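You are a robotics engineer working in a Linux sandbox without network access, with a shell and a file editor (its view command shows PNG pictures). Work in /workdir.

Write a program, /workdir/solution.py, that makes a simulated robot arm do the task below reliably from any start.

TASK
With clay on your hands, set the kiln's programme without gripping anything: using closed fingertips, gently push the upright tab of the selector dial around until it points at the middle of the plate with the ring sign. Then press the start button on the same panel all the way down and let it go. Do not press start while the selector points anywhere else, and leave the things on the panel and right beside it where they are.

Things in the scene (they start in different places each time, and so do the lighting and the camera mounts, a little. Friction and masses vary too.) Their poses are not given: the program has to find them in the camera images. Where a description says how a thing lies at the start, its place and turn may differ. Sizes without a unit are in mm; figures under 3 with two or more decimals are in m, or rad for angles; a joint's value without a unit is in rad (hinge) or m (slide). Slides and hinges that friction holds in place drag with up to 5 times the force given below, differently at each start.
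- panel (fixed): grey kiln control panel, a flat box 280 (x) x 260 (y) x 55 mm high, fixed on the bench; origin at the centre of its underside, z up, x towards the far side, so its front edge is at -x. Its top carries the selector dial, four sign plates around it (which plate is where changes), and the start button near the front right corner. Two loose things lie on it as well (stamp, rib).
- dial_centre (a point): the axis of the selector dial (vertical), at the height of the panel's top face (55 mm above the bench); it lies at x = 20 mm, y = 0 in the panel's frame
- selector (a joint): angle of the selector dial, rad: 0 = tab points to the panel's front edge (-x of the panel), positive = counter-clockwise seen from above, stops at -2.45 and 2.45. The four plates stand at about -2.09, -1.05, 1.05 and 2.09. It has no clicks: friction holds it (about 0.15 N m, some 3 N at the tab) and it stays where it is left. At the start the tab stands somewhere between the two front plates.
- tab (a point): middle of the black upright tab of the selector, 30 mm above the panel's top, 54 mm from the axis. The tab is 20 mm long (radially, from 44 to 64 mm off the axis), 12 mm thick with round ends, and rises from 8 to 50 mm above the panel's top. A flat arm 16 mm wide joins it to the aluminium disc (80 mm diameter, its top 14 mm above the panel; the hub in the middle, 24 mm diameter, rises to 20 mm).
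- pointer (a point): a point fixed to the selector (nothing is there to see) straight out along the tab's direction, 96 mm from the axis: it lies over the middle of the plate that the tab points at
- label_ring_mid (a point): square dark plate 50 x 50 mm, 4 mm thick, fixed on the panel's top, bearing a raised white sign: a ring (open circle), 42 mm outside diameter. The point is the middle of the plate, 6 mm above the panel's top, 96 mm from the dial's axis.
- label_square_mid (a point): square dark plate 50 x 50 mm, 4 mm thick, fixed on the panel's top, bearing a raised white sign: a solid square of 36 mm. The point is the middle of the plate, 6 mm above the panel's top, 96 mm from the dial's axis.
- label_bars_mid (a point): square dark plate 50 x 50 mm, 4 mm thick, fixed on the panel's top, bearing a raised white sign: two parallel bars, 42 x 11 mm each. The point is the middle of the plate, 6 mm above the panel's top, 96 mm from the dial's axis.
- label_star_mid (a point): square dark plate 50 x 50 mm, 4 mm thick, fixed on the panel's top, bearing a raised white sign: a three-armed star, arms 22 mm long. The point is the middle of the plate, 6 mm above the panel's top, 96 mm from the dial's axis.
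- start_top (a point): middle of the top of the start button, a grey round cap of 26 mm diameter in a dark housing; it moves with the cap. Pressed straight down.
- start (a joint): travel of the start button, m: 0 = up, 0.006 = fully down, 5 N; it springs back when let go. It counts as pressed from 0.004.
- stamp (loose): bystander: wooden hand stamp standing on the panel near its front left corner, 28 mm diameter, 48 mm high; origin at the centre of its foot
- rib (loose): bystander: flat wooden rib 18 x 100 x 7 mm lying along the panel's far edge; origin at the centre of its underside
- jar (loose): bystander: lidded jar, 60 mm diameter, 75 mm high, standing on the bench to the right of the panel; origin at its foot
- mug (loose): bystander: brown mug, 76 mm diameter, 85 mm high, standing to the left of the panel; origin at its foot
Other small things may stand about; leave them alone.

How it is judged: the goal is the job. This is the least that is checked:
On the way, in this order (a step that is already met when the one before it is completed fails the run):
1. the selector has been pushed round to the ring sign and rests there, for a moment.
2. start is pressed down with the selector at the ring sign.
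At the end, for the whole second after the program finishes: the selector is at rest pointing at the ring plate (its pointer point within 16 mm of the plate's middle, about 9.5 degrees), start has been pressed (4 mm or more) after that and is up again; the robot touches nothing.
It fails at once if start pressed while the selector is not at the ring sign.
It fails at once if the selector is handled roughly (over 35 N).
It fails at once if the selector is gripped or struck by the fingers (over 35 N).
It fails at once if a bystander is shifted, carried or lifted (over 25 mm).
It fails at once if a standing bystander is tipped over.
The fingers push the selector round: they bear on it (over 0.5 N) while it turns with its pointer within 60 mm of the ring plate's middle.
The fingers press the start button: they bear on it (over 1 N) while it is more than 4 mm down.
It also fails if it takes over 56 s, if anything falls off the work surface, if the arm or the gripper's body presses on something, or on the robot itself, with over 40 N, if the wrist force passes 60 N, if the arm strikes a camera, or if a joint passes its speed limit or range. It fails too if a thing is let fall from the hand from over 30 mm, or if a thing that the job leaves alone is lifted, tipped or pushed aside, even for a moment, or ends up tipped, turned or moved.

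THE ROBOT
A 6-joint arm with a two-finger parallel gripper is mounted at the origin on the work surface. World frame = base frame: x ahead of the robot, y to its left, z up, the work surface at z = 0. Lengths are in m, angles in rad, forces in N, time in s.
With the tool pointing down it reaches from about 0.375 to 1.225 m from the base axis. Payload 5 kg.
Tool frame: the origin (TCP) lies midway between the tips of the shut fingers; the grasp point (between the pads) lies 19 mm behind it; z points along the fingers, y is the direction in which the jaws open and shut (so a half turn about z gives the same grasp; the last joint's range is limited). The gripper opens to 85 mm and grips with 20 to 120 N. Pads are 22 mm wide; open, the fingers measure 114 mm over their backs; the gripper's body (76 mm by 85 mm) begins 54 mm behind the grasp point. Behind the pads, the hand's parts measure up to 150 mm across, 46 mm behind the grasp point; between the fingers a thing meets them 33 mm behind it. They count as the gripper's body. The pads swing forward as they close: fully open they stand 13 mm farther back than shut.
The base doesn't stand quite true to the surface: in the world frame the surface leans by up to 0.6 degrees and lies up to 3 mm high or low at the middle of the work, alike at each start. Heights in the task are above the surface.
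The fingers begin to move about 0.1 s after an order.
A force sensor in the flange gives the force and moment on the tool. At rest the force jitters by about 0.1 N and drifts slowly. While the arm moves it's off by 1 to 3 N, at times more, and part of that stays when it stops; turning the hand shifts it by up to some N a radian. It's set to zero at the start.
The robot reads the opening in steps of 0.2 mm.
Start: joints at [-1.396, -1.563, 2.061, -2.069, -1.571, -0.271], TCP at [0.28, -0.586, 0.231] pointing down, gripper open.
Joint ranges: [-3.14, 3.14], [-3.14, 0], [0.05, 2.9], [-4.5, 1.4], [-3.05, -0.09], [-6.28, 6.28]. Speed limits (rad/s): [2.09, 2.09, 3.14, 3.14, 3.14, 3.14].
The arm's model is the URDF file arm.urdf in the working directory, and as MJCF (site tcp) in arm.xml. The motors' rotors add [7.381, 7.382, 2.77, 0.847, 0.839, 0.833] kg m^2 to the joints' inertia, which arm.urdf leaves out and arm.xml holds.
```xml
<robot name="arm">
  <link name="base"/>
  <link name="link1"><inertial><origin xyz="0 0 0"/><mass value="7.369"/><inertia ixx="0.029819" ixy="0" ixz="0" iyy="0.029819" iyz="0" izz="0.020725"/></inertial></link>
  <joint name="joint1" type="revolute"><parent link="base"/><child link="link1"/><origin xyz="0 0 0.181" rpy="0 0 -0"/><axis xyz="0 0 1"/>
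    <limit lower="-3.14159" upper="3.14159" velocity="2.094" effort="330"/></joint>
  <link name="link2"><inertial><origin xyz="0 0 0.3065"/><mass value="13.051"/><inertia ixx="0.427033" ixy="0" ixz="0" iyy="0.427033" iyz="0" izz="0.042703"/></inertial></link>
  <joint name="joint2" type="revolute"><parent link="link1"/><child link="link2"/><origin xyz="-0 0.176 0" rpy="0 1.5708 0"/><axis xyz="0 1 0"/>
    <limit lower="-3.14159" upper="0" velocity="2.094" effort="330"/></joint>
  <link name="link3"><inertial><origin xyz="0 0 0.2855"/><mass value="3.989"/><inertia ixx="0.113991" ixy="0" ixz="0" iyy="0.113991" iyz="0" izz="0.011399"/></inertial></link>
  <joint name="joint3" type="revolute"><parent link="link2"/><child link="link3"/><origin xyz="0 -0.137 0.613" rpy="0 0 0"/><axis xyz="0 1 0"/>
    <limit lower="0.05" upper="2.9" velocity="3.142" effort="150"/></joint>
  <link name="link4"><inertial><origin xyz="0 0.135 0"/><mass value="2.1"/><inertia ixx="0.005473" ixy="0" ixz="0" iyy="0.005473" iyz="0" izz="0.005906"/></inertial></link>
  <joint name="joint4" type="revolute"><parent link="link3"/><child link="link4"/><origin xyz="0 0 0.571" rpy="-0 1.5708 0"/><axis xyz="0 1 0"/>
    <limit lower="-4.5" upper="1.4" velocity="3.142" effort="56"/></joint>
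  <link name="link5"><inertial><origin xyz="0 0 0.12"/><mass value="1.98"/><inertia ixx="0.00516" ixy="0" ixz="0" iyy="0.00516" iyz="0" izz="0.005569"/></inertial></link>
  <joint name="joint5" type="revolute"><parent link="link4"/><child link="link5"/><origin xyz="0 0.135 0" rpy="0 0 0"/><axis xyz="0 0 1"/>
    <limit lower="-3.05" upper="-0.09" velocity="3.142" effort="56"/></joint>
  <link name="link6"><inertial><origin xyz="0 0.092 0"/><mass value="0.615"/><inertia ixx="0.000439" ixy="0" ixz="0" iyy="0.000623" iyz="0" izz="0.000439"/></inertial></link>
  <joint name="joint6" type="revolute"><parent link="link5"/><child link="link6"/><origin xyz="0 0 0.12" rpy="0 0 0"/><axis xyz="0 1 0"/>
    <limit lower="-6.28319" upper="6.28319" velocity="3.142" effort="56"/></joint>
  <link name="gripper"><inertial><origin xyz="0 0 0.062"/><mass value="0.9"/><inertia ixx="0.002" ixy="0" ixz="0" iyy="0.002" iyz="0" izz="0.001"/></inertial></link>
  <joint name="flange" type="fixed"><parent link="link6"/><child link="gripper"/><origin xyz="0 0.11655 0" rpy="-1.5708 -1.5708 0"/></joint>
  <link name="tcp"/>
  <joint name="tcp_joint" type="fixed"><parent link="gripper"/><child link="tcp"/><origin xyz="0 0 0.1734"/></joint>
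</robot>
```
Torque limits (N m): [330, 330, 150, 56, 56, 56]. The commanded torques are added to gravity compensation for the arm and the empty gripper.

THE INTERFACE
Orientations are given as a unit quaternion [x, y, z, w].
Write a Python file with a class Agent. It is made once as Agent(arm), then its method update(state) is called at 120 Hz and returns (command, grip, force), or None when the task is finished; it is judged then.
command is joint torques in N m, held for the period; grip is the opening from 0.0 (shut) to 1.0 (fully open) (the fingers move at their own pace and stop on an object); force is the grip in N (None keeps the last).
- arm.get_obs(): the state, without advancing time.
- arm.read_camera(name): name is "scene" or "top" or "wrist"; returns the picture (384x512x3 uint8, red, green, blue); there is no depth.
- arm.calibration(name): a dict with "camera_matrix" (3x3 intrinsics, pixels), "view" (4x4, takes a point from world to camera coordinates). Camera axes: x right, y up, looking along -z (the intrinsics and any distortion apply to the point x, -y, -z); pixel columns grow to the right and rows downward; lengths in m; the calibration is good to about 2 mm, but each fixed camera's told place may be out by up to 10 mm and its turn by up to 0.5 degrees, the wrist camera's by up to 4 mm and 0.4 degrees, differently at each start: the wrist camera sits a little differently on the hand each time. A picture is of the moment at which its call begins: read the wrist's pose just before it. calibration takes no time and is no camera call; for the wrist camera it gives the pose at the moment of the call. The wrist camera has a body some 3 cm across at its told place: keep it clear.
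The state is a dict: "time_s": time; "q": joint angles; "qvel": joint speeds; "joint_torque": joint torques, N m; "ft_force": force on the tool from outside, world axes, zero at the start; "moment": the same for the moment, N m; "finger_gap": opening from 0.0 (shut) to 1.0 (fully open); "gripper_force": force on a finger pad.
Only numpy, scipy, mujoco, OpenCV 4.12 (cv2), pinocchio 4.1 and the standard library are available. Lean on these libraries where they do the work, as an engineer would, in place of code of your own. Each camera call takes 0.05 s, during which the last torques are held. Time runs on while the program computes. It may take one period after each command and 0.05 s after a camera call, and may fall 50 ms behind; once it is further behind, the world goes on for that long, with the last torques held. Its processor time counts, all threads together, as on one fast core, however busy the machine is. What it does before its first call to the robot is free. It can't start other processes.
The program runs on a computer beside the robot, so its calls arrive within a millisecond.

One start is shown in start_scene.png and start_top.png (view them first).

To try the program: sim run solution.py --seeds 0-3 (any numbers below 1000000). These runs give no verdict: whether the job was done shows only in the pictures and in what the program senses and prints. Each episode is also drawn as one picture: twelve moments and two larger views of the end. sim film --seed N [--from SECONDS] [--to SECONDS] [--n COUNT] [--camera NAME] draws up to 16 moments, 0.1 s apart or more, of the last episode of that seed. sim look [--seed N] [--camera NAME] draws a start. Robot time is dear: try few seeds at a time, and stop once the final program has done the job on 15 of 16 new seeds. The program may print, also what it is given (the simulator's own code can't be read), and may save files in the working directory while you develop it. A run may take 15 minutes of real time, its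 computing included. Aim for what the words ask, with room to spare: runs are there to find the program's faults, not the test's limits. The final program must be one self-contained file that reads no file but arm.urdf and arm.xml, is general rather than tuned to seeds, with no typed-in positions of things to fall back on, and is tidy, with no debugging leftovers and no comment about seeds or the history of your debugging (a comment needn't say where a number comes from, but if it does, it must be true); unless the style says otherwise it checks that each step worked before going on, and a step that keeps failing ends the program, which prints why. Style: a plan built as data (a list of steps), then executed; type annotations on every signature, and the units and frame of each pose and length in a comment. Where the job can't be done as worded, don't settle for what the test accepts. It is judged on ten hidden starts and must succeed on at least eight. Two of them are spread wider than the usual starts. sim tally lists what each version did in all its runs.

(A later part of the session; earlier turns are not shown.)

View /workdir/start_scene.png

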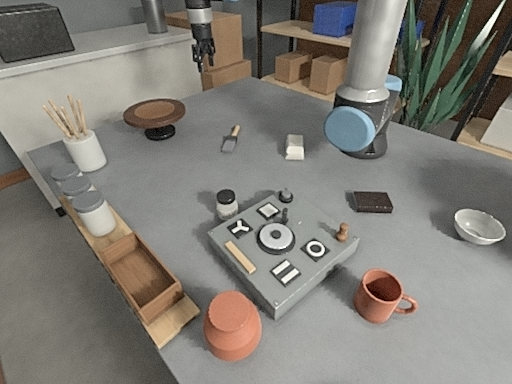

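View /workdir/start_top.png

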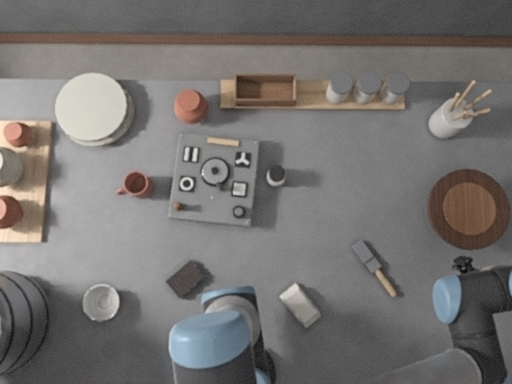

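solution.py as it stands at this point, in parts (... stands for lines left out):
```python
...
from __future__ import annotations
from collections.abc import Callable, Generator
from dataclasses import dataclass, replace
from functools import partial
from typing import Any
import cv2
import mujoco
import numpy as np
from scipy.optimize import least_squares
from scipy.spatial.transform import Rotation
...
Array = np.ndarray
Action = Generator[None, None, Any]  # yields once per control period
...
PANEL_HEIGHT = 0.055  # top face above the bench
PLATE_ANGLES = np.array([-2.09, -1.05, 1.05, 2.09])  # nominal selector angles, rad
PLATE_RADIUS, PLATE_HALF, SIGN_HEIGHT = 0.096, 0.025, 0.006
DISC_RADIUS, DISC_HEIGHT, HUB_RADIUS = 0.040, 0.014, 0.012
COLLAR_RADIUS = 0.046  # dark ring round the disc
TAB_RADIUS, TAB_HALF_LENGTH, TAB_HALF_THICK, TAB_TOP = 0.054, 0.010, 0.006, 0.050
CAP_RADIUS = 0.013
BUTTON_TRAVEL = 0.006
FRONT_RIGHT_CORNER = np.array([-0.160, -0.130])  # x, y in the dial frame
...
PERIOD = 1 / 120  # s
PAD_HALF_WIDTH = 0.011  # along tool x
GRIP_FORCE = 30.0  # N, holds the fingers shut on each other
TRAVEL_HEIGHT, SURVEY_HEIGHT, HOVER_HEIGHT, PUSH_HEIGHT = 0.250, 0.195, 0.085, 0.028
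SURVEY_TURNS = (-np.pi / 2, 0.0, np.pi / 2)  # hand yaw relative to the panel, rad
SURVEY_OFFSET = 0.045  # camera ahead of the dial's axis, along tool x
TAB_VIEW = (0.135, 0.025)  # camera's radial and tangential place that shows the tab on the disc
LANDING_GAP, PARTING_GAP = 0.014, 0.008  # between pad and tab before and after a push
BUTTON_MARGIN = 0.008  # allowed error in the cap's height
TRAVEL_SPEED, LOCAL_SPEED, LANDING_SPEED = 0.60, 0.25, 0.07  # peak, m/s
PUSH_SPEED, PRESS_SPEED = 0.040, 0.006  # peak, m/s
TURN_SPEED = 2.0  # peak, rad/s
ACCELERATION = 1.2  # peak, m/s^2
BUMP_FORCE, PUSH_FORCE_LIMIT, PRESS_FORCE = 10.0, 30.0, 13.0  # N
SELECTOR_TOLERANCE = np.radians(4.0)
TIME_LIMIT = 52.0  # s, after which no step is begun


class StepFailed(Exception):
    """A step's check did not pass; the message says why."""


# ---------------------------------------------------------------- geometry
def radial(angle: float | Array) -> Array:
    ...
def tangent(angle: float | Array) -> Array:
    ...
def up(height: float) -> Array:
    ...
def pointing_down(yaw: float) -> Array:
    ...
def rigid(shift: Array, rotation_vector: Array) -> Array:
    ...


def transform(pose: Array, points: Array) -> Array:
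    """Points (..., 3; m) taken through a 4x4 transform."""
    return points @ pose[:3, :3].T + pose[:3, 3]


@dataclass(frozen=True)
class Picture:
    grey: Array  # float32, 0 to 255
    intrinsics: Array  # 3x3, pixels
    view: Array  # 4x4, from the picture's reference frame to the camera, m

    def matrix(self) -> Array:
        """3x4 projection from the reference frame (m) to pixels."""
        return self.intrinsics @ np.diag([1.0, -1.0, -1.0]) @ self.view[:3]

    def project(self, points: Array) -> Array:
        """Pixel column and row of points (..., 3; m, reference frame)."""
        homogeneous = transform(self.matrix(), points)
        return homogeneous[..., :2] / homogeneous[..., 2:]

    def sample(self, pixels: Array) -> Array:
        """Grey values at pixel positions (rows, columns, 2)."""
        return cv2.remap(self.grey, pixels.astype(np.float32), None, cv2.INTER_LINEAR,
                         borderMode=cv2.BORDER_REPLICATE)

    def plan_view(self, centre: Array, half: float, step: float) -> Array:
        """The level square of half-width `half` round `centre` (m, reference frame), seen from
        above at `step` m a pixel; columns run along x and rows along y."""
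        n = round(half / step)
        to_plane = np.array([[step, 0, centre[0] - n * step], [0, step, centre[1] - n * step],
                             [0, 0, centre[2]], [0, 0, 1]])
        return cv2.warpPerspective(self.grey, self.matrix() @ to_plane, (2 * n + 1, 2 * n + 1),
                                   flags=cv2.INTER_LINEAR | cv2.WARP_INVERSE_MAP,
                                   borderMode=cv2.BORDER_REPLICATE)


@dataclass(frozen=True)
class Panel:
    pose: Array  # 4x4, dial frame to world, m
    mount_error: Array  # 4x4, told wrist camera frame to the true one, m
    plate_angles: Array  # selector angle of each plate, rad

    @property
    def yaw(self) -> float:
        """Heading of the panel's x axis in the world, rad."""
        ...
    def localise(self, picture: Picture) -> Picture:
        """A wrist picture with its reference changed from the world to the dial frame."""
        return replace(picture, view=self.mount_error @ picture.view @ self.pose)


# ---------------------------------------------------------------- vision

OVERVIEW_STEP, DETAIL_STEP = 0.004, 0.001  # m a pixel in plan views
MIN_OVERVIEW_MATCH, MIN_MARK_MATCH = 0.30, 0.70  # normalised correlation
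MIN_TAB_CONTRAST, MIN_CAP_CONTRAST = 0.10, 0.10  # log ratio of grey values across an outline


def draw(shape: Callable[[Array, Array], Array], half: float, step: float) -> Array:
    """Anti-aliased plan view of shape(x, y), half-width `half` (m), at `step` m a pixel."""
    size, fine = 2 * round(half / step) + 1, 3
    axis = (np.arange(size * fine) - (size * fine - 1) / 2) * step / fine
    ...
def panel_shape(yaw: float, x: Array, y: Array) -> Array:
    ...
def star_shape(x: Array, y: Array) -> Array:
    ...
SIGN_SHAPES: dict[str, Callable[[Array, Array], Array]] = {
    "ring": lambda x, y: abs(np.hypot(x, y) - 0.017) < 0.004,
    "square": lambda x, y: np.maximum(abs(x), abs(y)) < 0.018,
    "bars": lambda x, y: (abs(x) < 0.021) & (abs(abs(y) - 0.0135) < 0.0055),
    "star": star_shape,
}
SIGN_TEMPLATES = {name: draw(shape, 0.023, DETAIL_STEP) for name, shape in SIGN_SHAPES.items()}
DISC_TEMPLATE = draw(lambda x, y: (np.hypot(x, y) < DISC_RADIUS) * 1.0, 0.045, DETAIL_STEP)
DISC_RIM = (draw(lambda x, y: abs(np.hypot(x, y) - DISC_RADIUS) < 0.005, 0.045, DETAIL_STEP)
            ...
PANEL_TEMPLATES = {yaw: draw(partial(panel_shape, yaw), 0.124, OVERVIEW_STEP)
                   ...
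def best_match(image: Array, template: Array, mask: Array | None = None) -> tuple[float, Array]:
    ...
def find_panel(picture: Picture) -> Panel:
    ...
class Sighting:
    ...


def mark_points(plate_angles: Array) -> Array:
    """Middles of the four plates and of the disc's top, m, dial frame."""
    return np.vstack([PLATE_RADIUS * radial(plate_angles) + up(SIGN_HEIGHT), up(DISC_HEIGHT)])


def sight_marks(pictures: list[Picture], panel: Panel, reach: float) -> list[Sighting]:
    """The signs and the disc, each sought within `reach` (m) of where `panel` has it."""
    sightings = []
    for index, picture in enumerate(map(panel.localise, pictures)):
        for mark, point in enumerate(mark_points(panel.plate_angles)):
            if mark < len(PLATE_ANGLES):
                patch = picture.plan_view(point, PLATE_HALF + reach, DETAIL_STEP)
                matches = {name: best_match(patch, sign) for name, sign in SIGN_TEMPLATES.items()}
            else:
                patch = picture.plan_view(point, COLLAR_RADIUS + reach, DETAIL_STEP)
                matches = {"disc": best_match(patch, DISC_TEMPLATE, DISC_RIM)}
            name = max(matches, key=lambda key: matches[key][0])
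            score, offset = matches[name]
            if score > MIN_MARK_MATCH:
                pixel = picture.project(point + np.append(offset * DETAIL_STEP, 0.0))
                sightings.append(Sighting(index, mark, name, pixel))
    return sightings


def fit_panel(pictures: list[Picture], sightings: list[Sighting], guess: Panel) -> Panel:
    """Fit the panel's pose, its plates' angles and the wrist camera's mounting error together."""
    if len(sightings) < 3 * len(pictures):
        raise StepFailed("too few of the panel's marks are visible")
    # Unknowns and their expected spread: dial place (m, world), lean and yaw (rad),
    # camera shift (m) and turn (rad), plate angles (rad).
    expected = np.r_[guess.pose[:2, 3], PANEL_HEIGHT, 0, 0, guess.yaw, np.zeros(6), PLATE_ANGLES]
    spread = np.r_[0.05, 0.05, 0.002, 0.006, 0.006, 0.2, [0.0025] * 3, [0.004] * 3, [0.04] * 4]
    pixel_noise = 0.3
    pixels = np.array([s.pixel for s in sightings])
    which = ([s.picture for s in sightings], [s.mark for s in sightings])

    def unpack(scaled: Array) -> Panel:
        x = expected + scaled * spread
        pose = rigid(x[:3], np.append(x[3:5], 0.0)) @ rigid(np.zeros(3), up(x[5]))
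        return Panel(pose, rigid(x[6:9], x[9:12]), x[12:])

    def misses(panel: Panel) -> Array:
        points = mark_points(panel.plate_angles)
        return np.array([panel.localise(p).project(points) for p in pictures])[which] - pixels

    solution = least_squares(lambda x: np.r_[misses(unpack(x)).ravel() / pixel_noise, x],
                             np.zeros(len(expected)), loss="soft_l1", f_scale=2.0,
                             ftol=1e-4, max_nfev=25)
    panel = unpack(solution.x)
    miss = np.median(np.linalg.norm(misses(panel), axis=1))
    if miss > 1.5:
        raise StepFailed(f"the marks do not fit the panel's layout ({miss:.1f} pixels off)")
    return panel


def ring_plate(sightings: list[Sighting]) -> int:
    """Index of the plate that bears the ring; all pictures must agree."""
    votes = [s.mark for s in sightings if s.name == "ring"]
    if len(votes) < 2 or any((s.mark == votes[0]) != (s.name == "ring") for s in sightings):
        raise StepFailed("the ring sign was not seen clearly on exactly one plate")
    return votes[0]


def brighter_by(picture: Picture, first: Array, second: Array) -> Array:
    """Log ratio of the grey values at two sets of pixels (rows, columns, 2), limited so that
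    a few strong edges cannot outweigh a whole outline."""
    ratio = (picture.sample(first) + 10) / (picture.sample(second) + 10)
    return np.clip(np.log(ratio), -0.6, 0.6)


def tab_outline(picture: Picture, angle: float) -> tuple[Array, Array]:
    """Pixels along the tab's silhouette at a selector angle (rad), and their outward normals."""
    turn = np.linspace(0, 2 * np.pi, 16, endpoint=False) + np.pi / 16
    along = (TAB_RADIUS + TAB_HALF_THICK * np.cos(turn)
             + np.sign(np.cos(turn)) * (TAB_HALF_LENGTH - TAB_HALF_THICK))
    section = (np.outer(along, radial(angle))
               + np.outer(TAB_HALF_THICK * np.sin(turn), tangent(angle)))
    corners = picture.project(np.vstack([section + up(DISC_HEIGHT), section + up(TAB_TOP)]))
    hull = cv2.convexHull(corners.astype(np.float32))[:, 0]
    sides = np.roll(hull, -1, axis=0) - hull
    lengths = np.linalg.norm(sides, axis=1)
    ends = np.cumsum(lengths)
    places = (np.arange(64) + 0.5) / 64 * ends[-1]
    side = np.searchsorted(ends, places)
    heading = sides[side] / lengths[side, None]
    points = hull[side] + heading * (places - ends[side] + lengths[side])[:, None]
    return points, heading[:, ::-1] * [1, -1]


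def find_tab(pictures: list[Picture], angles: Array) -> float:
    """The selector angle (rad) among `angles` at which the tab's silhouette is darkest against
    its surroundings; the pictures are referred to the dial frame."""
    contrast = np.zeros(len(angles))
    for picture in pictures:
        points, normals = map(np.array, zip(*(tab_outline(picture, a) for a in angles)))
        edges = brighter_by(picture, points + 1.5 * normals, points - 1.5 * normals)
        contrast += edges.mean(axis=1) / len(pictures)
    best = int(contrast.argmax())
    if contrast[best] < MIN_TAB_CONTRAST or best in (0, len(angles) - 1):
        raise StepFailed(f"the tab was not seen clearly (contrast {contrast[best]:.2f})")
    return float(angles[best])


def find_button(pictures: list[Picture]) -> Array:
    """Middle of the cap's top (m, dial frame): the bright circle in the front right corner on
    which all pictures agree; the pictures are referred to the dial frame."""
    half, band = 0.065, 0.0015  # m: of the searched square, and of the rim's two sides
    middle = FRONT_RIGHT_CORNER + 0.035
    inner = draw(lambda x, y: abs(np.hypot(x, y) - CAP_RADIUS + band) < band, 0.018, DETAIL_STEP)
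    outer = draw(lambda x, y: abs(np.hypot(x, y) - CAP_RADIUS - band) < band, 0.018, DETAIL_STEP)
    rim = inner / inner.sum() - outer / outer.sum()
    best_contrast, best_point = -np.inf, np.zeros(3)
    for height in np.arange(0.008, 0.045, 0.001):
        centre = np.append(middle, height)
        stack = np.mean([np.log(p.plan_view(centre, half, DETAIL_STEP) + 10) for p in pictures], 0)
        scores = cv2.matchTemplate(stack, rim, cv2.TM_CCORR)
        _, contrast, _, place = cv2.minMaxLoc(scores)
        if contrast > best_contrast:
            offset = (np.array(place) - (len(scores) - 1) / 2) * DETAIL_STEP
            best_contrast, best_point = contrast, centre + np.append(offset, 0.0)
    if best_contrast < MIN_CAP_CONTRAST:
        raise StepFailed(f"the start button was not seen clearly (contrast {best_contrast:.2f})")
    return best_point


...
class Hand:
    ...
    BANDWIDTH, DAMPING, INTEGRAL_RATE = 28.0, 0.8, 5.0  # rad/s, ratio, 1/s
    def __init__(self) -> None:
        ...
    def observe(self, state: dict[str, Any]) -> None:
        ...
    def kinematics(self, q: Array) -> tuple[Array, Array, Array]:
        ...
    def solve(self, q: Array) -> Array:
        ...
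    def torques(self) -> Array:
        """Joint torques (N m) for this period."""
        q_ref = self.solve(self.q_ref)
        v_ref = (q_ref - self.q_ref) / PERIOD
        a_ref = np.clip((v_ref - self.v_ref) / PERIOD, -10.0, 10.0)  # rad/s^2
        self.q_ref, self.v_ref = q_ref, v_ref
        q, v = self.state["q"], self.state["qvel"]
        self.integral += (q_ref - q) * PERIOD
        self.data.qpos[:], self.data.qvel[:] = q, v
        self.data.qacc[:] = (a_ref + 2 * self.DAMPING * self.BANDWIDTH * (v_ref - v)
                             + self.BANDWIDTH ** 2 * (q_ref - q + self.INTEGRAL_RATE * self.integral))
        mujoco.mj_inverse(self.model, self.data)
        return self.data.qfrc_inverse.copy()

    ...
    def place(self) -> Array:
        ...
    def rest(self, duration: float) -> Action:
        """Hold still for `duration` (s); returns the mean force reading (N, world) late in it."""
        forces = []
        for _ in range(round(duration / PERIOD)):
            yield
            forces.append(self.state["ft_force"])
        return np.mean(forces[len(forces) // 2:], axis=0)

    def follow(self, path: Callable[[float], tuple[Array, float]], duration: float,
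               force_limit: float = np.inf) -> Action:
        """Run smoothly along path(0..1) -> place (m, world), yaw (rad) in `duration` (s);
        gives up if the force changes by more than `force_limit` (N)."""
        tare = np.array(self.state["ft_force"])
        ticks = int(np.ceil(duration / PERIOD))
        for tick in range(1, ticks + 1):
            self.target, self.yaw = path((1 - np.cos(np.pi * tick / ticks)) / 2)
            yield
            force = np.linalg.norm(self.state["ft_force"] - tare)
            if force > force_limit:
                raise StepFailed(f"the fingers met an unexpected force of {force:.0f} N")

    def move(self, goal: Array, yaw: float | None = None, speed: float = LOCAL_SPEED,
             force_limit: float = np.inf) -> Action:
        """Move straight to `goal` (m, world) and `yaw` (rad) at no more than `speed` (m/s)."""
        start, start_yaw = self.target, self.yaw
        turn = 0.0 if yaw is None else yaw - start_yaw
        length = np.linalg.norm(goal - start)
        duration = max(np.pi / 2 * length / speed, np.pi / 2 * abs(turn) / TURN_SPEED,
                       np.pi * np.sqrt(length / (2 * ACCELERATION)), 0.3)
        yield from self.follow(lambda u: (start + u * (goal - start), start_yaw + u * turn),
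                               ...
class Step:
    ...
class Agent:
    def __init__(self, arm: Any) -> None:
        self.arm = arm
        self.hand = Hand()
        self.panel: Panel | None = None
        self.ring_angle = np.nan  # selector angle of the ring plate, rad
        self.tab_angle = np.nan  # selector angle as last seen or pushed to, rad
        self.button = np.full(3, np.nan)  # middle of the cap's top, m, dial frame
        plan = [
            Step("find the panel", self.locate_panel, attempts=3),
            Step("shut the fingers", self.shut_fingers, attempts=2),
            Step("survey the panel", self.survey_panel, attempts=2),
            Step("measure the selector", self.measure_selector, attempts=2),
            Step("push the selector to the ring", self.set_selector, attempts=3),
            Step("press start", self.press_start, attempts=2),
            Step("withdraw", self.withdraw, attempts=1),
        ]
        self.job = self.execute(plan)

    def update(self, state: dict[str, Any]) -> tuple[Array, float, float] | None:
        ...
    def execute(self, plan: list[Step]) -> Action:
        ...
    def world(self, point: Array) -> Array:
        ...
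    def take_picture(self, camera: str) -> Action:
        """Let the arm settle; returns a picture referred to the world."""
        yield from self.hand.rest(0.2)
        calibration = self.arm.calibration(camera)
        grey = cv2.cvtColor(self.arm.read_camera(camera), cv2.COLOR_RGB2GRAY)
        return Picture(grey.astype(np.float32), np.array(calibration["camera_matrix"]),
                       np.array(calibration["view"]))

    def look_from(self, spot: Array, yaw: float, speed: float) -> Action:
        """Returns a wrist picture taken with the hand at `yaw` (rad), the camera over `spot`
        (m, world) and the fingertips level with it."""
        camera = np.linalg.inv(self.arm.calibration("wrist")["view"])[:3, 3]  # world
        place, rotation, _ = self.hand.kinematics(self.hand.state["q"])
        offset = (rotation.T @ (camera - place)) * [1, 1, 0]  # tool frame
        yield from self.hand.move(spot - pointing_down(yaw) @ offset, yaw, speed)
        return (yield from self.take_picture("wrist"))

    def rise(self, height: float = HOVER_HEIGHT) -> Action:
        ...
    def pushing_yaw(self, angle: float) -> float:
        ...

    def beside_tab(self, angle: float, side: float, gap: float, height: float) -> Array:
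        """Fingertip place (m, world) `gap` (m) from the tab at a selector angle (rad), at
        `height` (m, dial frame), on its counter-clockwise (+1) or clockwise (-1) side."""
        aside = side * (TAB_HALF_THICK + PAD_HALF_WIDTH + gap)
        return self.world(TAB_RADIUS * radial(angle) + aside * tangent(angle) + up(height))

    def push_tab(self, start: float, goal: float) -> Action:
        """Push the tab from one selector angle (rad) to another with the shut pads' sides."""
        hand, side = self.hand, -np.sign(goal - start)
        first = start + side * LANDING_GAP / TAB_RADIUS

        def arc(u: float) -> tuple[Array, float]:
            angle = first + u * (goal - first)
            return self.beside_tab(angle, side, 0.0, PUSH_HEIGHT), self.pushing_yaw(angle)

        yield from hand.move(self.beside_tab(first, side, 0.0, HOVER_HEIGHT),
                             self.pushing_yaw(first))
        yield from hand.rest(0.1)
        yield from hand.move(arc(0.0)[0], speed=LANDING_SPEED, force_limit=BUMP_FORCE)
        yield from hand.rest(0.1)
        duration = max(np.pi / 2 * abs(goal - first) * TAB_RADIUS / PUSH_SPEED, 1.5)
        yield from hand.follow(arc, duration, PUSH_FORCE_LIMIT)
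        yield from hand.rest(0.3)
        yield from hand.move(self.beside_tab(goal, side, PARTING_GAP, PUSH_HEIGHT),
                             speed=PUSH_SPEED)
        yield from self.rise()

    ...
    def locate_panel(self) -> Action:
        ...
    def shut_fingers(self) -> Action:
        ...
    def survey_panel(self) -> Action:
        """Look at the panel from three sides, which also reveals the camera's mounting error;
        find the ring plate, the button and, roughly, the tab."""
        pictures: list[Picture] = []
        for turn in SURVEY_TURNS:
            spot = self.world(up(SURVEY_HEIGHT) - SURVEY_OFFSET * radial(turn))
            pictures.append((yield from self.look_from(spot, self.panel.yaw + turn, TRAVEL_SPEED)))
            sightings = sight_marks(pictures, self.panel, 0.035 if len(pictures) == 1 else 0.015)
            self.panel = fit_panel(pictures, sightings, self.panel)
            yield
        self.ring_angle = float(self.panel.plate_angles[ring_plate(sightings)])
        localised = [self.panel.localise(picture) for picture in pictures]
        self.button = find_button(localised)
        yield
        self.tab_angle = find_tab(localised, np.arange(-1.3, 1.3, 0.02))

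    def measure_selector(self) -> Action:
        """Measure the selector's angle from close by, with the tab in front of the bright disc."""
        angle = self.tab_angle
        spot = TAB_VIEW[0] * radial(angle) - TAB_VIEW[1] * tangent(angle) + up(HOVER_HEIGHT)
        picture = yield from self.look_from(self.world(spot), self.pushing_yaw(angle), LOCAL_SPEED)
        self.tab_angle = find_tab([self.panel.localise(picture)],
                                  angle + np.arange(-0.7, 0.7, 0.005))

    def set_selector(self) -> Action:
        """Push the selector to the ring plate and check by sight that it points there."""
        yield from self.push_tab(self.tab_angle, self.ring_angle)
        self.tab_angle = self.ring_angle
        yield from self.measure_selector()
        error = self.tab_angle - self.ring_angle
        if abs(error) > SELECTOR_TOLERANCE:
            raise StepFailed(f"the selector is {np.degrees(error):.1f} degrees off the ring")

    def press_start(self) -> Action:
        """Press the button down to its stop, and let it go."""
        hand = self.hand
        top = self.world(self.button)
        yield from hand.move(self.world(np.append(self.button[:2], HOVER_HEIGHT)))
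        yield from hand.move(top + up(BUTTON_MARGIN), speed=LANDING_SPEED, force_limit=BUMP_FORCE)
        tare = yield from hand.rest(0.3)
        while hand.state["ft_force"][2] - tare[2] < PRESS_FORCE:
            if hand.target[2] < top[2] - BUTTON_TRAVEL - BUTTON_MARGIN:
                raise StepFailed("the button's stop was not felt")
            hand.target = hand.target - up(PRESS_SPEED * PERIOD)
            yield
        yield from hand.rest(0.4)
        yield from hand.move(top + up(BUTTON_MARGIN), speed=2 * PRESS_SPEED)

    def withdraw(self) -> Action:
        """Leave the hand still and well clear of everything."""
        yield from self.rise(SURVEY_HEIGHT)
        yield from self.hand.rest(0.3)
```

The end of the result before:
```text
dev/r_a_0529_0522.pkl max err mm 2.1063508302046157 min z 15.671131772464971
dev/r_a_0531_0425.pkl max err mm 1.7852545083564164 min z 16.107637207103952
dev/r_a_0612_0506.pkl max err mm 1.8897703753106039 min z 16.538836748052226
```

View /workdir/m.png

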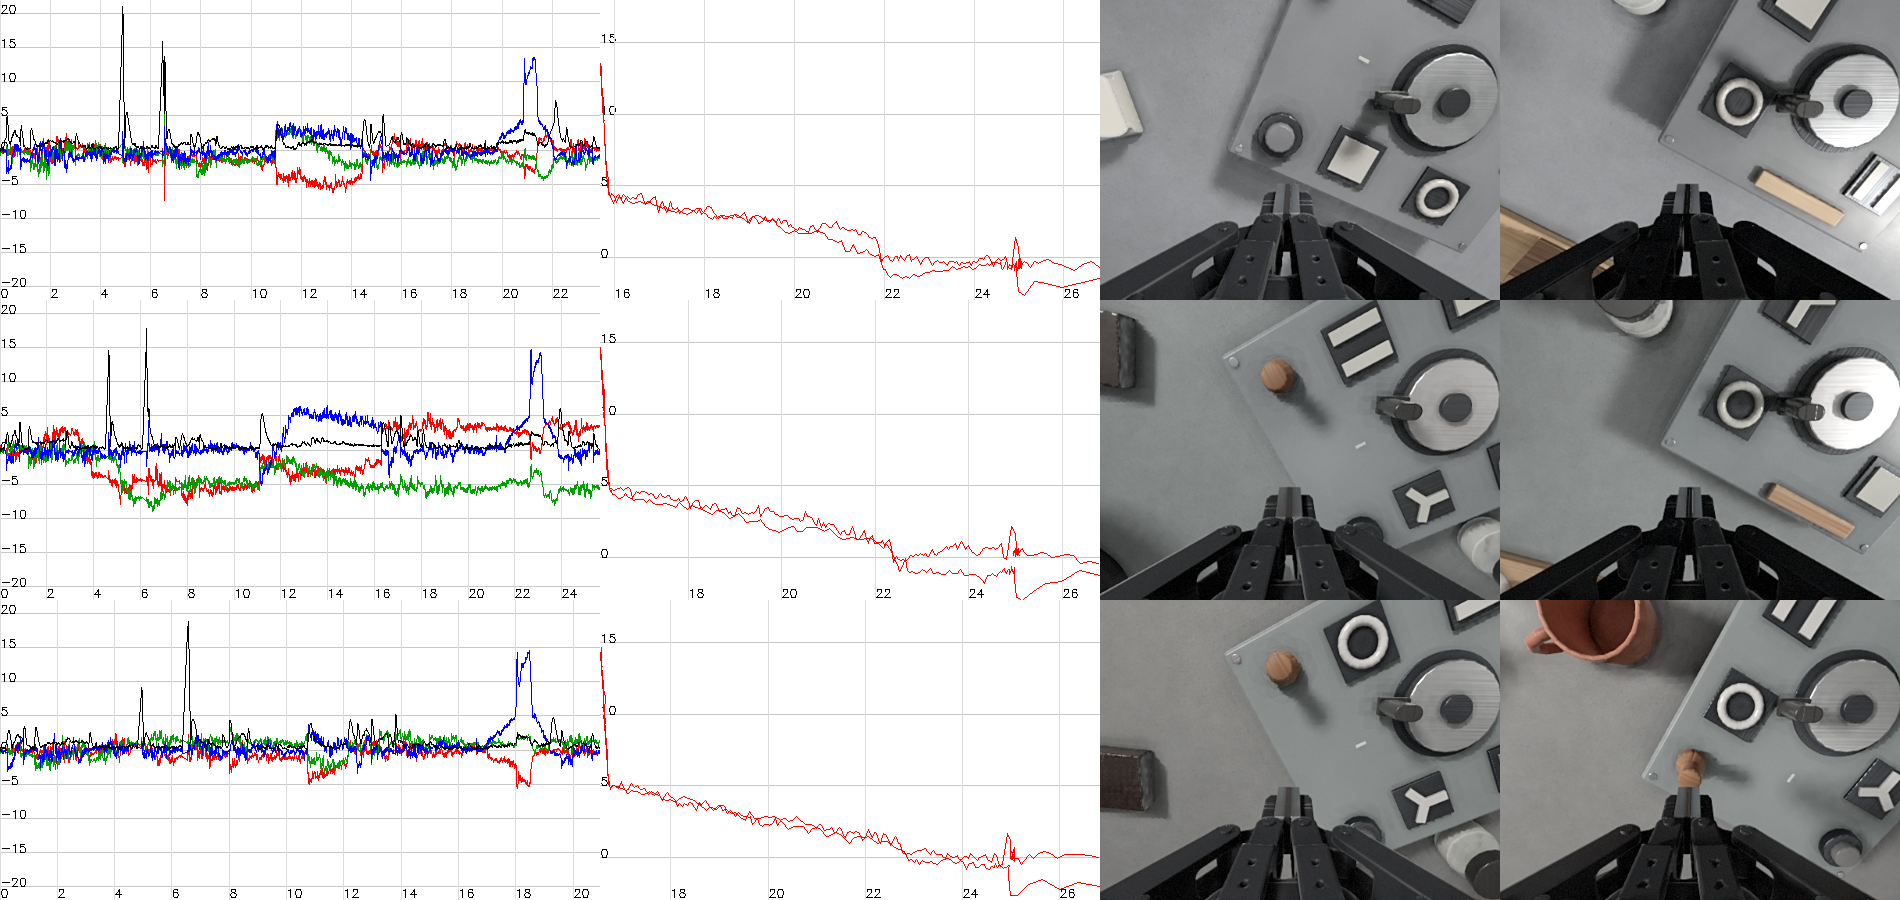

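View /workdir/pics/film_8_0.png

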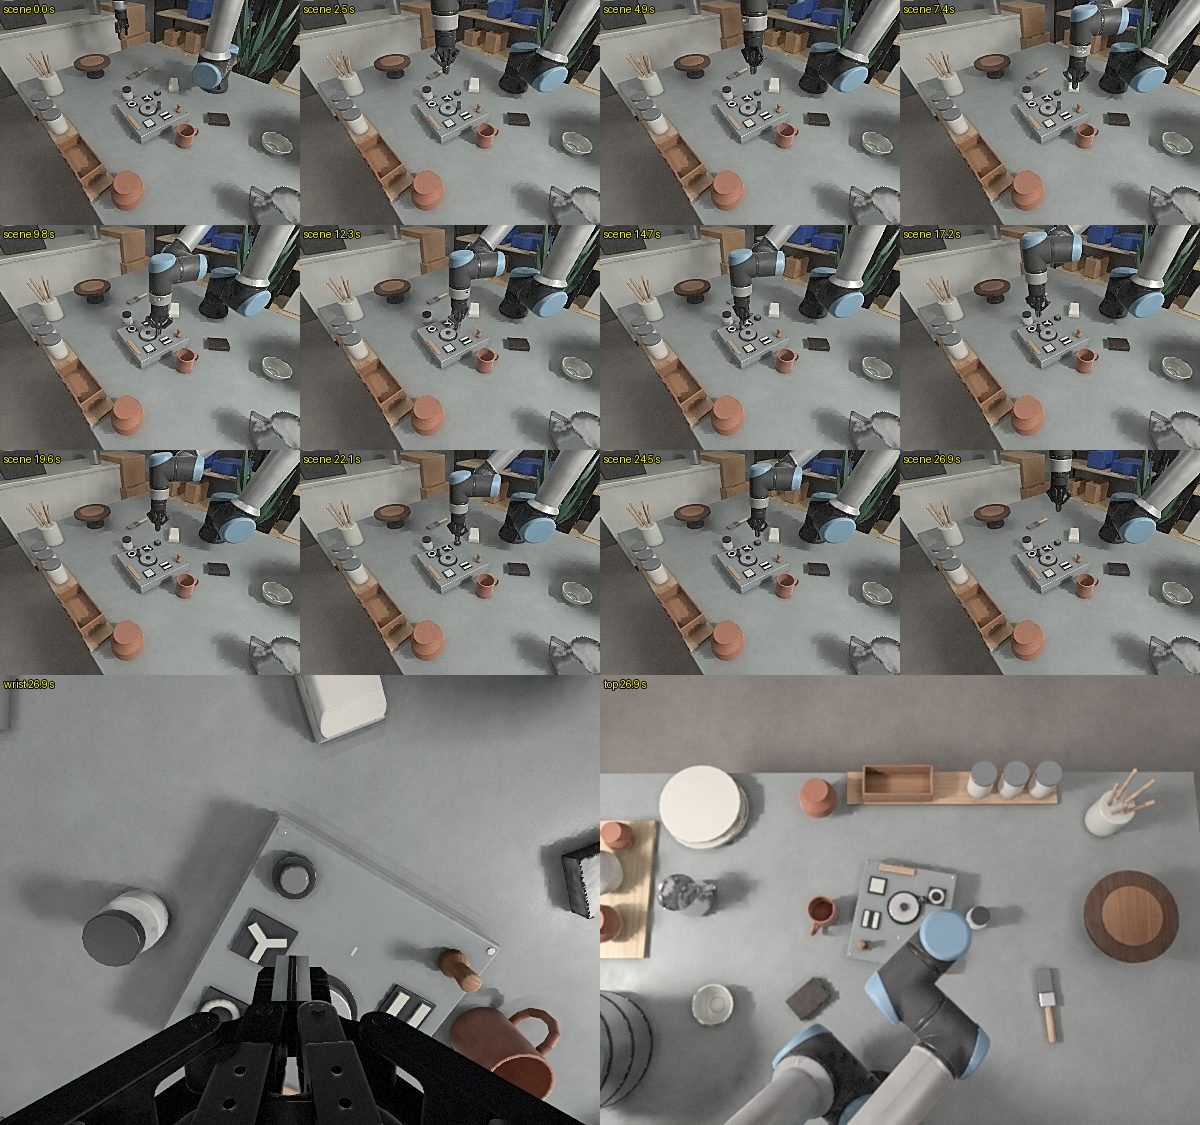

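```bash
cd /workdir; cat > dev/t6.py <<'E'
import sys;sys.path.insert(0,'.')
from solution import *
import pickle,glob
rows=[]
for f in sorted(glob.glob('dev/r_a*')):
    d=pickle.load(open(f,'rb')); pn=Panel(**d['panel']); row=[];row2=[]
    for w in d['shots'][1:6]:
        im=w['image'].astype('f4'); g=im.mean(2); c=cv2.GaussianBlur((im[...,0]-im[...,2])/(g+10),(0,0),1)*800+128
        for r,x in((row,g),(row2,c)):
            r.append(pn.localise(Picture(x,w['K'],w['view'])).plan_view(np.array([-.02,0,.03]),.08,.0008))
    rows.append(np.hstack(row+row2))
cv2.imwrite('m.png',np.vstack(rows).clip(0,255).astype('u1'))
E
python3 dev/t6.py
```

View /workdir/m.png

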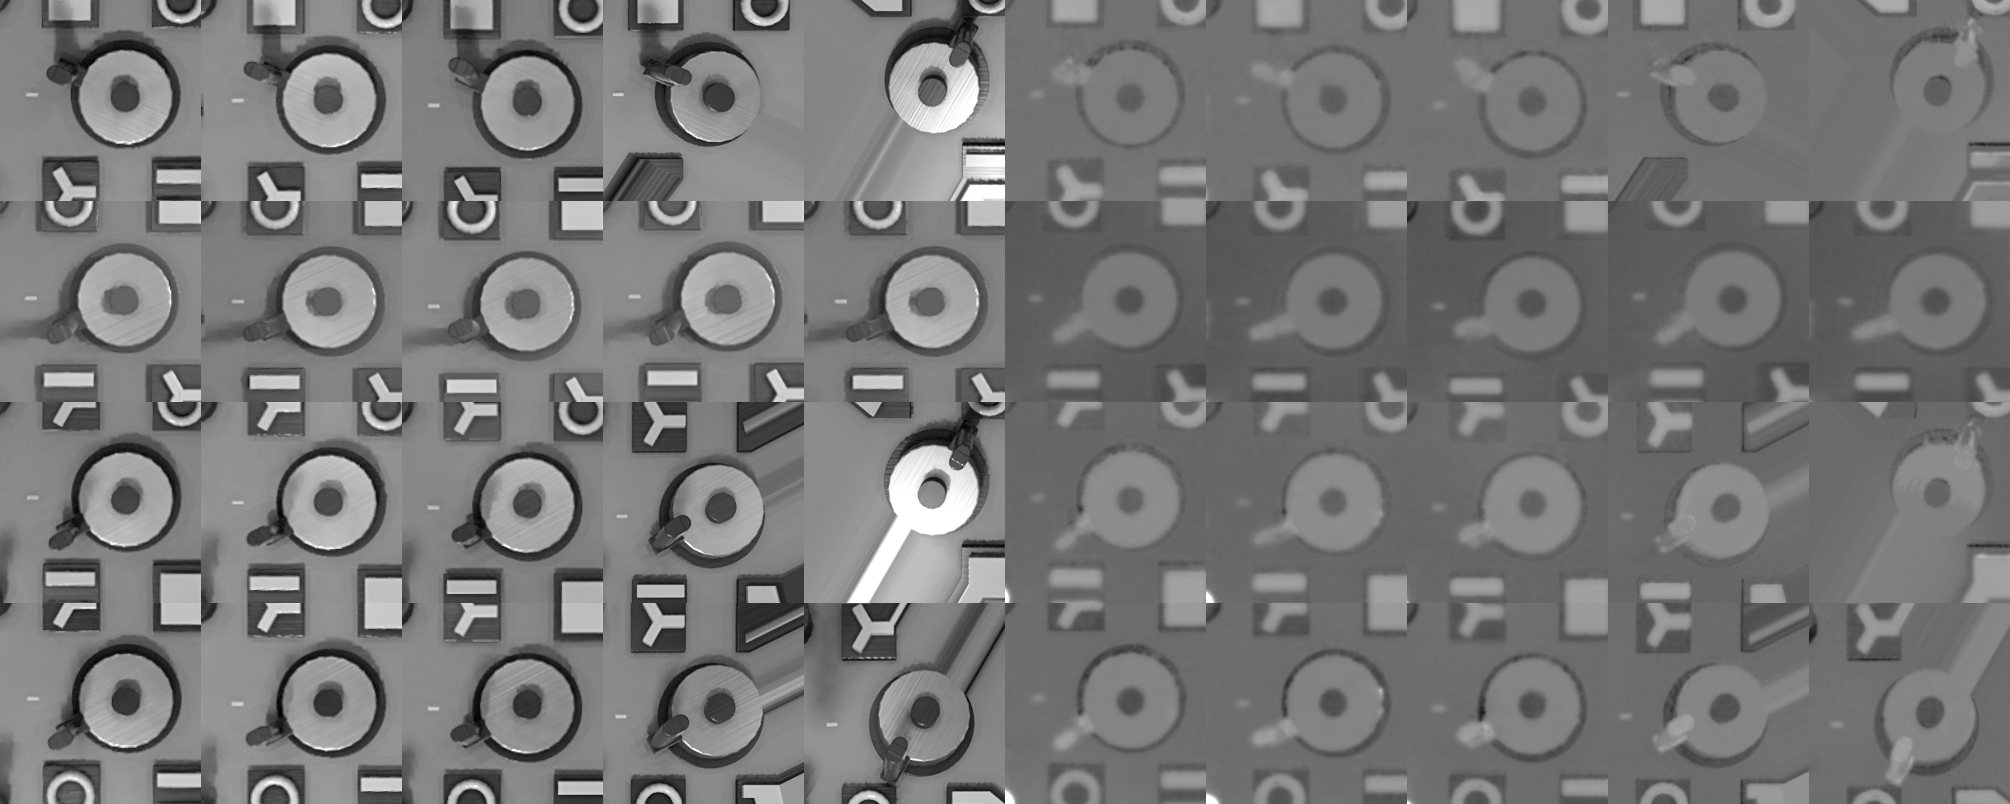

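```bash
cd /workdir; cat > dev/ed.py <<'E'
s=open('solution.py').read()
def rep(a,b):
    global s
    assert s.count(a)==1,a
    s=s.replace(a,b)
def between(a,b,new):
    global s
    i=s.index(a); j=s.index(b,i); s=s[:i]+new+s[j:]
rep('''BUTTON_MARGIN = 0.008  # allowed error in the cap's height
''','''BUTTON_MARGIN = 0.013  # allowed difference between the cap's seen height and its top
''')
rep('''BUMP_FORCE, PUSH_FORCE_LIMIT, PRESS_FORCE = 10.0, 30.0, 13.0  # N
''','''BUMP_FORCE, PUSH_FORCE_LIMIT, PRESS_FORCE = 10.0, 30.0, 13.0  # N
MIN_SPRING_FORCE = 1.0  # N, from the button when it is half-way up
PUSH_GIVE, MAX_GIVE = 0.0004, 0.003  # vertical yielding during a push: m/s per N, and m
''')
rep('''    grey: Array  # float32, 0 to 255
''','''    grey: Array  # float32, 0 to 255
    warmth: Array  # float32, red less blue as a share of the brightness
''')
between('    def sample(','    def plan_view','')
rep('''

@dataclass(frozen=True)
class Panel:''','''

def make_picture(rgb: Array, calibration: dict[str, Any]) -> Picture:
    """A camera's image and calibration as a picture referred to the world."""
    colour = rgb.astype(np.float32)
    grey = cv2.cvtColor(colour, cv2.COLOR_RGB2GRAY)
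    warmth = cv2.GaussianBlur((colour[..., 0] - colour[..., 2]) / (grey + BLACK_LEVEL), (0, 0), 0.8)
    return Picture(grey, warmth, np.array(calibration["camera_matrix"]),
                   np.array(calibration["view"]))


@dataclass(frozen=True)
class Panel:''')
rep('''TIME_LIMIT = 52.0  # s, after which no step is begun
''','''TIME_LIMIT = 48.0  # s, after which no step is begun

# Vision.
OVERVIEW_STEP, DETAIL_STEP = 0.004, 0.001  # m a pixel in plan views
MIN_OVERVIEW_MATCH, MIN_MARK_MATCH = 0.30, 0.70  # normalised correlation
MIN_TAB_CONTRAST, MIN_CAP_CONTRAST = 0.12, 0.08  # log ratio of brightness across an outline
BLACK_LEVEL = 10.0  # grey value added before ratios are taken, against noise in the dark
WARMTH_WEIGHT = 5.0  # worth of the tab's warm hue against its darkness
''')
between('OVERVIEW_STEP, DETAIL_STEP = 0.004, 0.001  # m a pixel in plan views\nMIN_OVERVIEW_MATCH, MIN_MARK_MATCH = 0.30, 0.70  # normalised correlation\nMIN_TAB_CONTRAST, MIN_CAP_CONTRAST = 0.10','def draw(','')
between('def sight_marks','def fit_panel','''def sight_marks(picture: Picture, index: int, panel: Panel, reach: float) -> list[Sighting]:
    """The signs and the disc, each sought within `reach` (m) of where `panel` has it."""
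    picture, sightings = panel.localise(picture), []
    for mark, point in enumerate(mark_points(panel.plate_angles)):
        if mark < len(PLATE_ANGLES):
            patch = picture.plan_view(point, PLATE_HALF + reach, DETAIL_STEP)
            matches = {name: best_match(patch, sign) for name, sign in SIGN_TEMPLATES.items()}
        else:
            patch = picture.plan_view(point, COLLAR_RADIUS + reach, DETAIL_STEP)
            matches = {"disc": best_match(patch, DISC_TEMPLATE, DISC_RIM)}
        name = max(matches, key=lambda key: matches[key][0])
        score, offset = matches[name]
        if score > MIN_MARK_MATCH:
            pixel = picture.project(point + np.append(offset * DETAIL_STEP, 0.0))
            sightings.append(Sighting(index, mark, name, pixel))
    return sightings


''')
between('def brighter_by','def tab_outline','')
between('def find_tab','def find_button','''def find_tab(pictures: list[Picture], angles: Array) -> tuple[float, float]:
    """The selector angle (rad) among `angles` at which the tab's silhouette stands out most,
    and its contrast there; the pictures are referred to the dial frame. The tab is darker than
    its surroundings and, unlike its shadow, warmer in hue."""
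    contrast = np.zeros(len(angles))
    for picture in pictures:
        shade = np.log(picture.grey + BLACK_LEVEL) - WARMTH_WEIGHT * picture.warmth
        points, normals = map(np.array, zip(*(tab_outline(picture, a) for a in angles)))
        outside, inside = (cv2.remap(shade, (points + pixels * normals).astype(np.float32), None,
                                     cv2.INTER_LINEAR, borderMode=cv2.BORDER_REPLICATE)
                           for pixels in (2.0, -2.0))
        # Limited, so that a few strong edges cannot outweigh a whole outline.
        contrast += np.clip(outside - inside, -0.6, 0.6).mean(axis=1) / len(pictures)
    return float(angles[contrast.argmax()]), float(contrast.max())


''')
rep('''    """Middle of the cap's top (m, dial frame): the bright circle in the front right corner on
    which all pictures agree; the pictures are referred to the dial frame."""''','''    """A point on the cap's axis near its top (m, dial frame): the bright circle in the front
    right corner on which all pictures agree; the pictures are referred to the dial frame."""''')
rep('''        stack = np.mean([np.log(p.plan_view(centre, half, DETAIL_STEP) + 10) for p in pictures], 0)
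        scores = cv2.matchTemplate(stack, rim, cv2.TM_CCORR)''','''        views = [picture.plan_view(centre, half, DETAIL_STEP) for picture in pictures]
        scores = cv2.matchTemplate(np.log(np.add(views, BLACK_LEVEL)).mean(axis=0), rim,
                                   cv2.TM_CCORR)''')
rep("np.arange(0.008, 0.045, 0.001)","np.arange(0.008, 0.045, 0.002)")
rep('''        self.data.qacc[:] = (a_ref + 2 * self.DAMPING * self.BANDWIDTH * (v_ref - v)
                             + self.BANDWIDTH ** 2 * (q_ref - q + self.INTEGRAL_RATE * self.integral))
''','''        error = q_ref - q + self.INTEGRAL_RATE * self.integral
        self.data.qacc[:] = (a_ref + 2 * self.DAMPING * self.BANDWIDTH * (v_ref - v)
                             + self.BANDWIDTH ** 2 * error)
''')
between('    def follow(','    def move(','''    def follow(self, path: Callable[[float], tuple[Array, float]], duration: float,
               force_limit: float = np.inf, give: float = 0.0) -> Action:
        """Run smoothly along path(0..1) -> place (m, world), yaw (rad) in `duration` (s),
        yielding to vertical force at `give` (m/s per N); gives up if the force changes by more
        than `force_limit` (N)."""
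        tare, lift = np.array(self.state["ft_force"]), 0.0
        ticks = int(np.ceil(duration / PERIOD))
        for tick in range(1, ticks + 1):
            place, self.yaw = path((1 - np.cos(np.pi * tick / ticks)) / 2)
            self.target = place + up(lift)
            yield
            force = self.state["ft_force"] - tare
            if np.linalg.norm(force) > force_limit:
                raise StepFailed(f"the fingers met a force of {np.linalg.norm(force):.0f} N")
            lift = np.clip(lift + give * force[2] * PERIOD, -MAX_GIVE, MAX_GIVE)

''')
rep("# middle of the cap's top, m, dial frame","# on the cap's axis near its top, m, dial frame")
rep('''            Step("measure the selector", self.measure_selector, attempts=2),
''','')
rep('''        grey = cv2.cvtColor(self.arm.read_camera(camera), cv2.COLOR_RGB2GRAY)
        return Picture(grey.astype(np.float32), np.array(calibration["camera_matrix"]),
                       np.array(calibration["view"]))
''','''        return make_picture(self.arm.read_camera(camera), calibration)
''')
rep('''        """Returns a wrist picture taken with the hand at `yaw` (rad), the camera over `spot`
        (m, world) and the fingertips level with it."""''','''        """Move at `speed` (m/s) until the hand is at `yaw` (rad), the camera over `spot`
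        (m, world) and the fingertips level with it; returns a wrist picture."""''')
between('    def push_tab(','    # Steps','''    def push_tab(self, goal: float) -> Action:
        """Push the tab to a selector angle (rad) with the sides of the shut pads; the hand turns
        with the dial, so that the pads do not slide on the tab."""
        hand, side = self.hand, -np.sign(goal - self.tab_angle)
        first = self.tab_angle + side * LANDING_GAP / TAB_RADIUS

        def arc(u: float) -> tuple[Array, float]:
            angle = first + u * (goal - first)
            return self.beside_tab(angle, side, 0.0, PUSH_HEIGHT), self.pushing_yaw(angle)

        yield from hand.move(self.beside_tab(first, side, 0.0, HOVER_HEIGHT),
                             self.pushing_yaw(first))
        yield from hand.rest(0.1)
        yield from hand.move(arc(0.0)[0], speed=LANDING_SPEED, force_limit=BUMP_FORCE)
        yield from hand.rest(0.2)
        duration = max(np.pi / 2 * abs(goal - first) * TAB_RADIUS / PUSH_SPEED, 2.0)
        try:
            yield from hand.follow(arc, duration, PUSH_FORCE_LIMIT, PUSH_GIVE)
        except StepFailed:
            yield from self.leave_tab(side)
            raise
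        yield from hand.rest(0.3)
        yield from self.leave_tab(side)

    def leave_tab(self, side: float) -> Action:
        """Note how far the tab was pushed, back away from that side (+1 or -1) of it and rise."""
        self.tab_angle = self.hand.yaw - self.pushing_yaw(0.0)
        yield from self.hand.move(self.beside_tab(self.tab_angle, side, PARTING_GAP, PUSH_HEIGHT),
                                  speed=PUSH_SPEED)
        yield from self.rise()

    def measure_selector(self) -> Action:
        """Look at the tab from close by, in front of the bright disc; returns the angle (rad)
        by which the selector is off the ring plate."""
        for _ in range(3):
            guess = self.tab_angle
            spot = TAB_VIEW[0] * radial(guess) - TAB_VIEW[1] * tangent(guess) + up(HOVER_HEIGHT)
            picture = yield from self.look_from(self.world(spot), self.pushing_yaw(guess),
                                                LOCAL_SPEED)
            angle, contrast = find_tab([self.panel.localise(picture)],
                                       guess + np.arange(-0.8, 0.8, 0.008))
            if contrast < MIN_TAB_CONTRAST:
                raise StepFailed(f"the tab was not seen clearly (contrast {contrast:.2f})")
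            self.tab_angle = angle
            if abs(angle - guess) < 0.2:  # rad: the viewpoint suited the tab
                return angle - self.ring_angle
        raise StepFailed("the pictures disagree on where the tab is")

''')
between('        pictures: list[Picture] = []','    def withdraw','''        pictures: list[Picture] = []
        sightings: list[Sighting] = []
        for index, turn in enumerate(SURVEY_TURNS):
            spot = self.world(up(SURVEY_HEIGHT) - SURVEY_OFFSET * radial(turn))
            pictures.append((yield from self.look_from(spot, self.panel.yaw + turn, TRAVEL_SPEED)))
            reach = 0.015 if index else 0.040  # m: the first search starts from a rough pose
            sightings += sight_marks(pictures[-1], index, self.panel, reach)
            yield from self.hand.rest(0.1)  # lets the servo run between computations
            self.panel = fit_panel(pictures, sightings, self.panel)
        self.ring_angle = float(self.panel.plate_angles[ring_plate(sightings)])
        localised = [self.panel.localise(picture) for picture in pictures]
        yield from self.hand.rest(0.1)
        self.button = find_button(localised)
        yield from self.hand.rest(0.1)
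        self.tab_angle, _ = find_tab(localised, np.arange(-1.2, 1.2, 0.03))

    def set_selector(self) -> Action:
        """Push the selector to the ring plate and check by sight that it points there."""
        error = yield from self.measure_selector()
        if abs(error) > SELECTOR_TOLERANCE:
            yield from self.push_tab(self.ring_angle)
            error = yield from self.measure_selector()
        if abs(error) > SELECTOR_TOLERANCE:
            raise StepFailed(f"the selector is {np.degrees(error):.1f} degrees off the ring")

    def press_start(self) -> Action:
        """Press the button down to its stop and let it go; check that it follows the fingers up."""
        hand, cap = self.hand, self.world(self.button)
        above = cap + up(BUTTON_MARGIN)
        yield from hand.move(self.world(np.append(self.button[:2], HOVER_HEIGHT)))
        yield from hand.move(above, speed=LANDING_SPEED, force_limit=BUMP_FORCE)
        before = yield from hand.rest(0.3)
        while hand.state["ft_force"][2] - before[2] < PRESS_FORCE:
            if hand.target[2] < cap[2] - BUTTON_TRAVEL - BUTTON_MARGIN:
                raise StepFailed("the button's stop was not felt")
            hand.target = hand.target - up(PRESS_SPEED * PERIOD)
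            yield
        yield from hand.rest(0.4)
        yield from hand.move(hand.target + up(BUTTON_TRAVEL / 2), speed=PRESS_SPEED)
        half_way = yield from hand.rest(0.3)
        yield from hand.move(above, speed=2 * PRESS_SPEED)
        after = yield from hand.rest(0.3)
        spring = half_way[2] - (before[2] + after[2]) / 2
        if spring < MIN_SPRING_FORCE:
            raise StepFailed(f"the button did not spring back under the fingers ({spring:.1f} N)")

''')
open('solution.py','w').write(s)
E
python3 dev/ed.py
cat > dev/t7.py <<'E'
import sys;sys.path.insert(0,'.')
from solution import *
import solution as S,pickle,glob
P=lambda w:make_picture(w['image'],dict(camera_matrix=w['K'],view=w['view']))
def two(pics,A):
    a,c=find_tab(pics,A); _,c2=find_tab(pics,A[abs(A-a)>.2]); return '%6.1f (%.2f/%.2f)'%(np.degrees(a),c,c2)
for f in sorted(glob.glob(sys.argv[1])):
    d=pickle.load(open(f,'rb')); pn=Panel(**d['panel']); L=[pn.localise(P(w)) for w in d['shots']]
    for W in map(float,sys.argv[2:]):
        S.WARMTH_WEIGHT=W
        print(f[-15:-4],W,two(L[1:4],np.arange(-1.2,1.2,.03)),*[two([L[i]],g+np.arange(-.8,.8,.008)) for i,g in d['ms']],'ring %.1f'%np.degrees(d['ring']),find_button(L[1:4]).round(3))
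E
python3 dev/t7.py 'dev/r_a*' 0 3 5 8
```

```text
a_0529_0522 0.0   25.8 (0.24/0.09)   26.1 (0.25/0.13)  119.2 (0.31/0.13) ring 120.1 [-0.121 -0.09   0.016]
a_0529_0522 3.0   25.8 (0.27/0.08)   26.1 (0.25/0.13)  119.2 (0.32/0.13) ring 120.1 [-0.121 -0.09   0.016]
a_0529_0522 5.0   25.8 (0.30/0.07)   26.1 (0.25/0.13)  119.2 (0.33/0.13) ring 120.1 [-0.121 -0.09   0.016]
a_0529_0522 8.0   25.8 (0.33/0.06)   26.1 (0.24/0.12)  119.2 (0.34/0.13) ring 120.1 [-0.121 -0.09   0.016]
a_0529_0695 0.0   65.3 (0.03/0.03) ring 60.0 [-0.119 -0.089  0.022]
a_0529_0695 3.0  -25.8 (0.08/0.02) ring 60.0 [-0.119 -0.089  0.022]
a_0529_0695 5.0  -25.8 (0.13/0.02) ring 60.0 [-0.119 -0.089  0.022]
a_0529_0695 8.0  -25.8 (0.18/0.01) ring 60.0 [-0.119 -0.089  0.022]
a_0531_0425 0.0  -27.5 (0.33/-0.05)  -26.6 (0.20/0.13)  119.5 (0.17/0.13) ring 120.0 [-0.121 -0.09   0.016]
a_0531_0425 3.0  -27.5 (0.34/-0.05)  -26.6 (0.22/0.13)  119.5 (0.18/0.12) ring 120.0 [-0.121 -0.09   0.016]
a_0531_0425 5.0  -27.5 (0.35/-0.05)  -26.6 (0.22/0.12)  119.5 (0.18/0.11) ring 120.0 [-0.121 -0.09   0.016]
a_0531_0425 8.0  -27.5 (0.36/-0.05)  -26.6 (0.23/0.11)  119.5 (0.18/0.10) ring 120.0 [-0.121 -0.09   0.016]
a_0612_0506 0.0  -27.5 (0.28/0.01)  -24.1 (0.17/0.16)  -57.7 (0.18/0.11) ring -60.0 [-0.121 -0.09   0.016]
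a_0612_0506 3.0  -27.5 (0.31/0.01)  -24.1 (0.19/0.15)  -61.8 (0.22/0.11) ring -60.0 [-0.121 -0.09   0.016]
a_0612_0506 5.0  -27.5 (0.33/0.00)  -29.1 (0.20/0.15)  -61.8 (0.24/0.10) ring -60.0 [-0.121 -0.09   0.016]
a_0612_0506 8.0  -27.5 (0.34/0.00)  -29.1 (0.24/0.15)  -61.8 (0.27/0.09) ring -60.0 [-0.121 -0.09   0.016]
```

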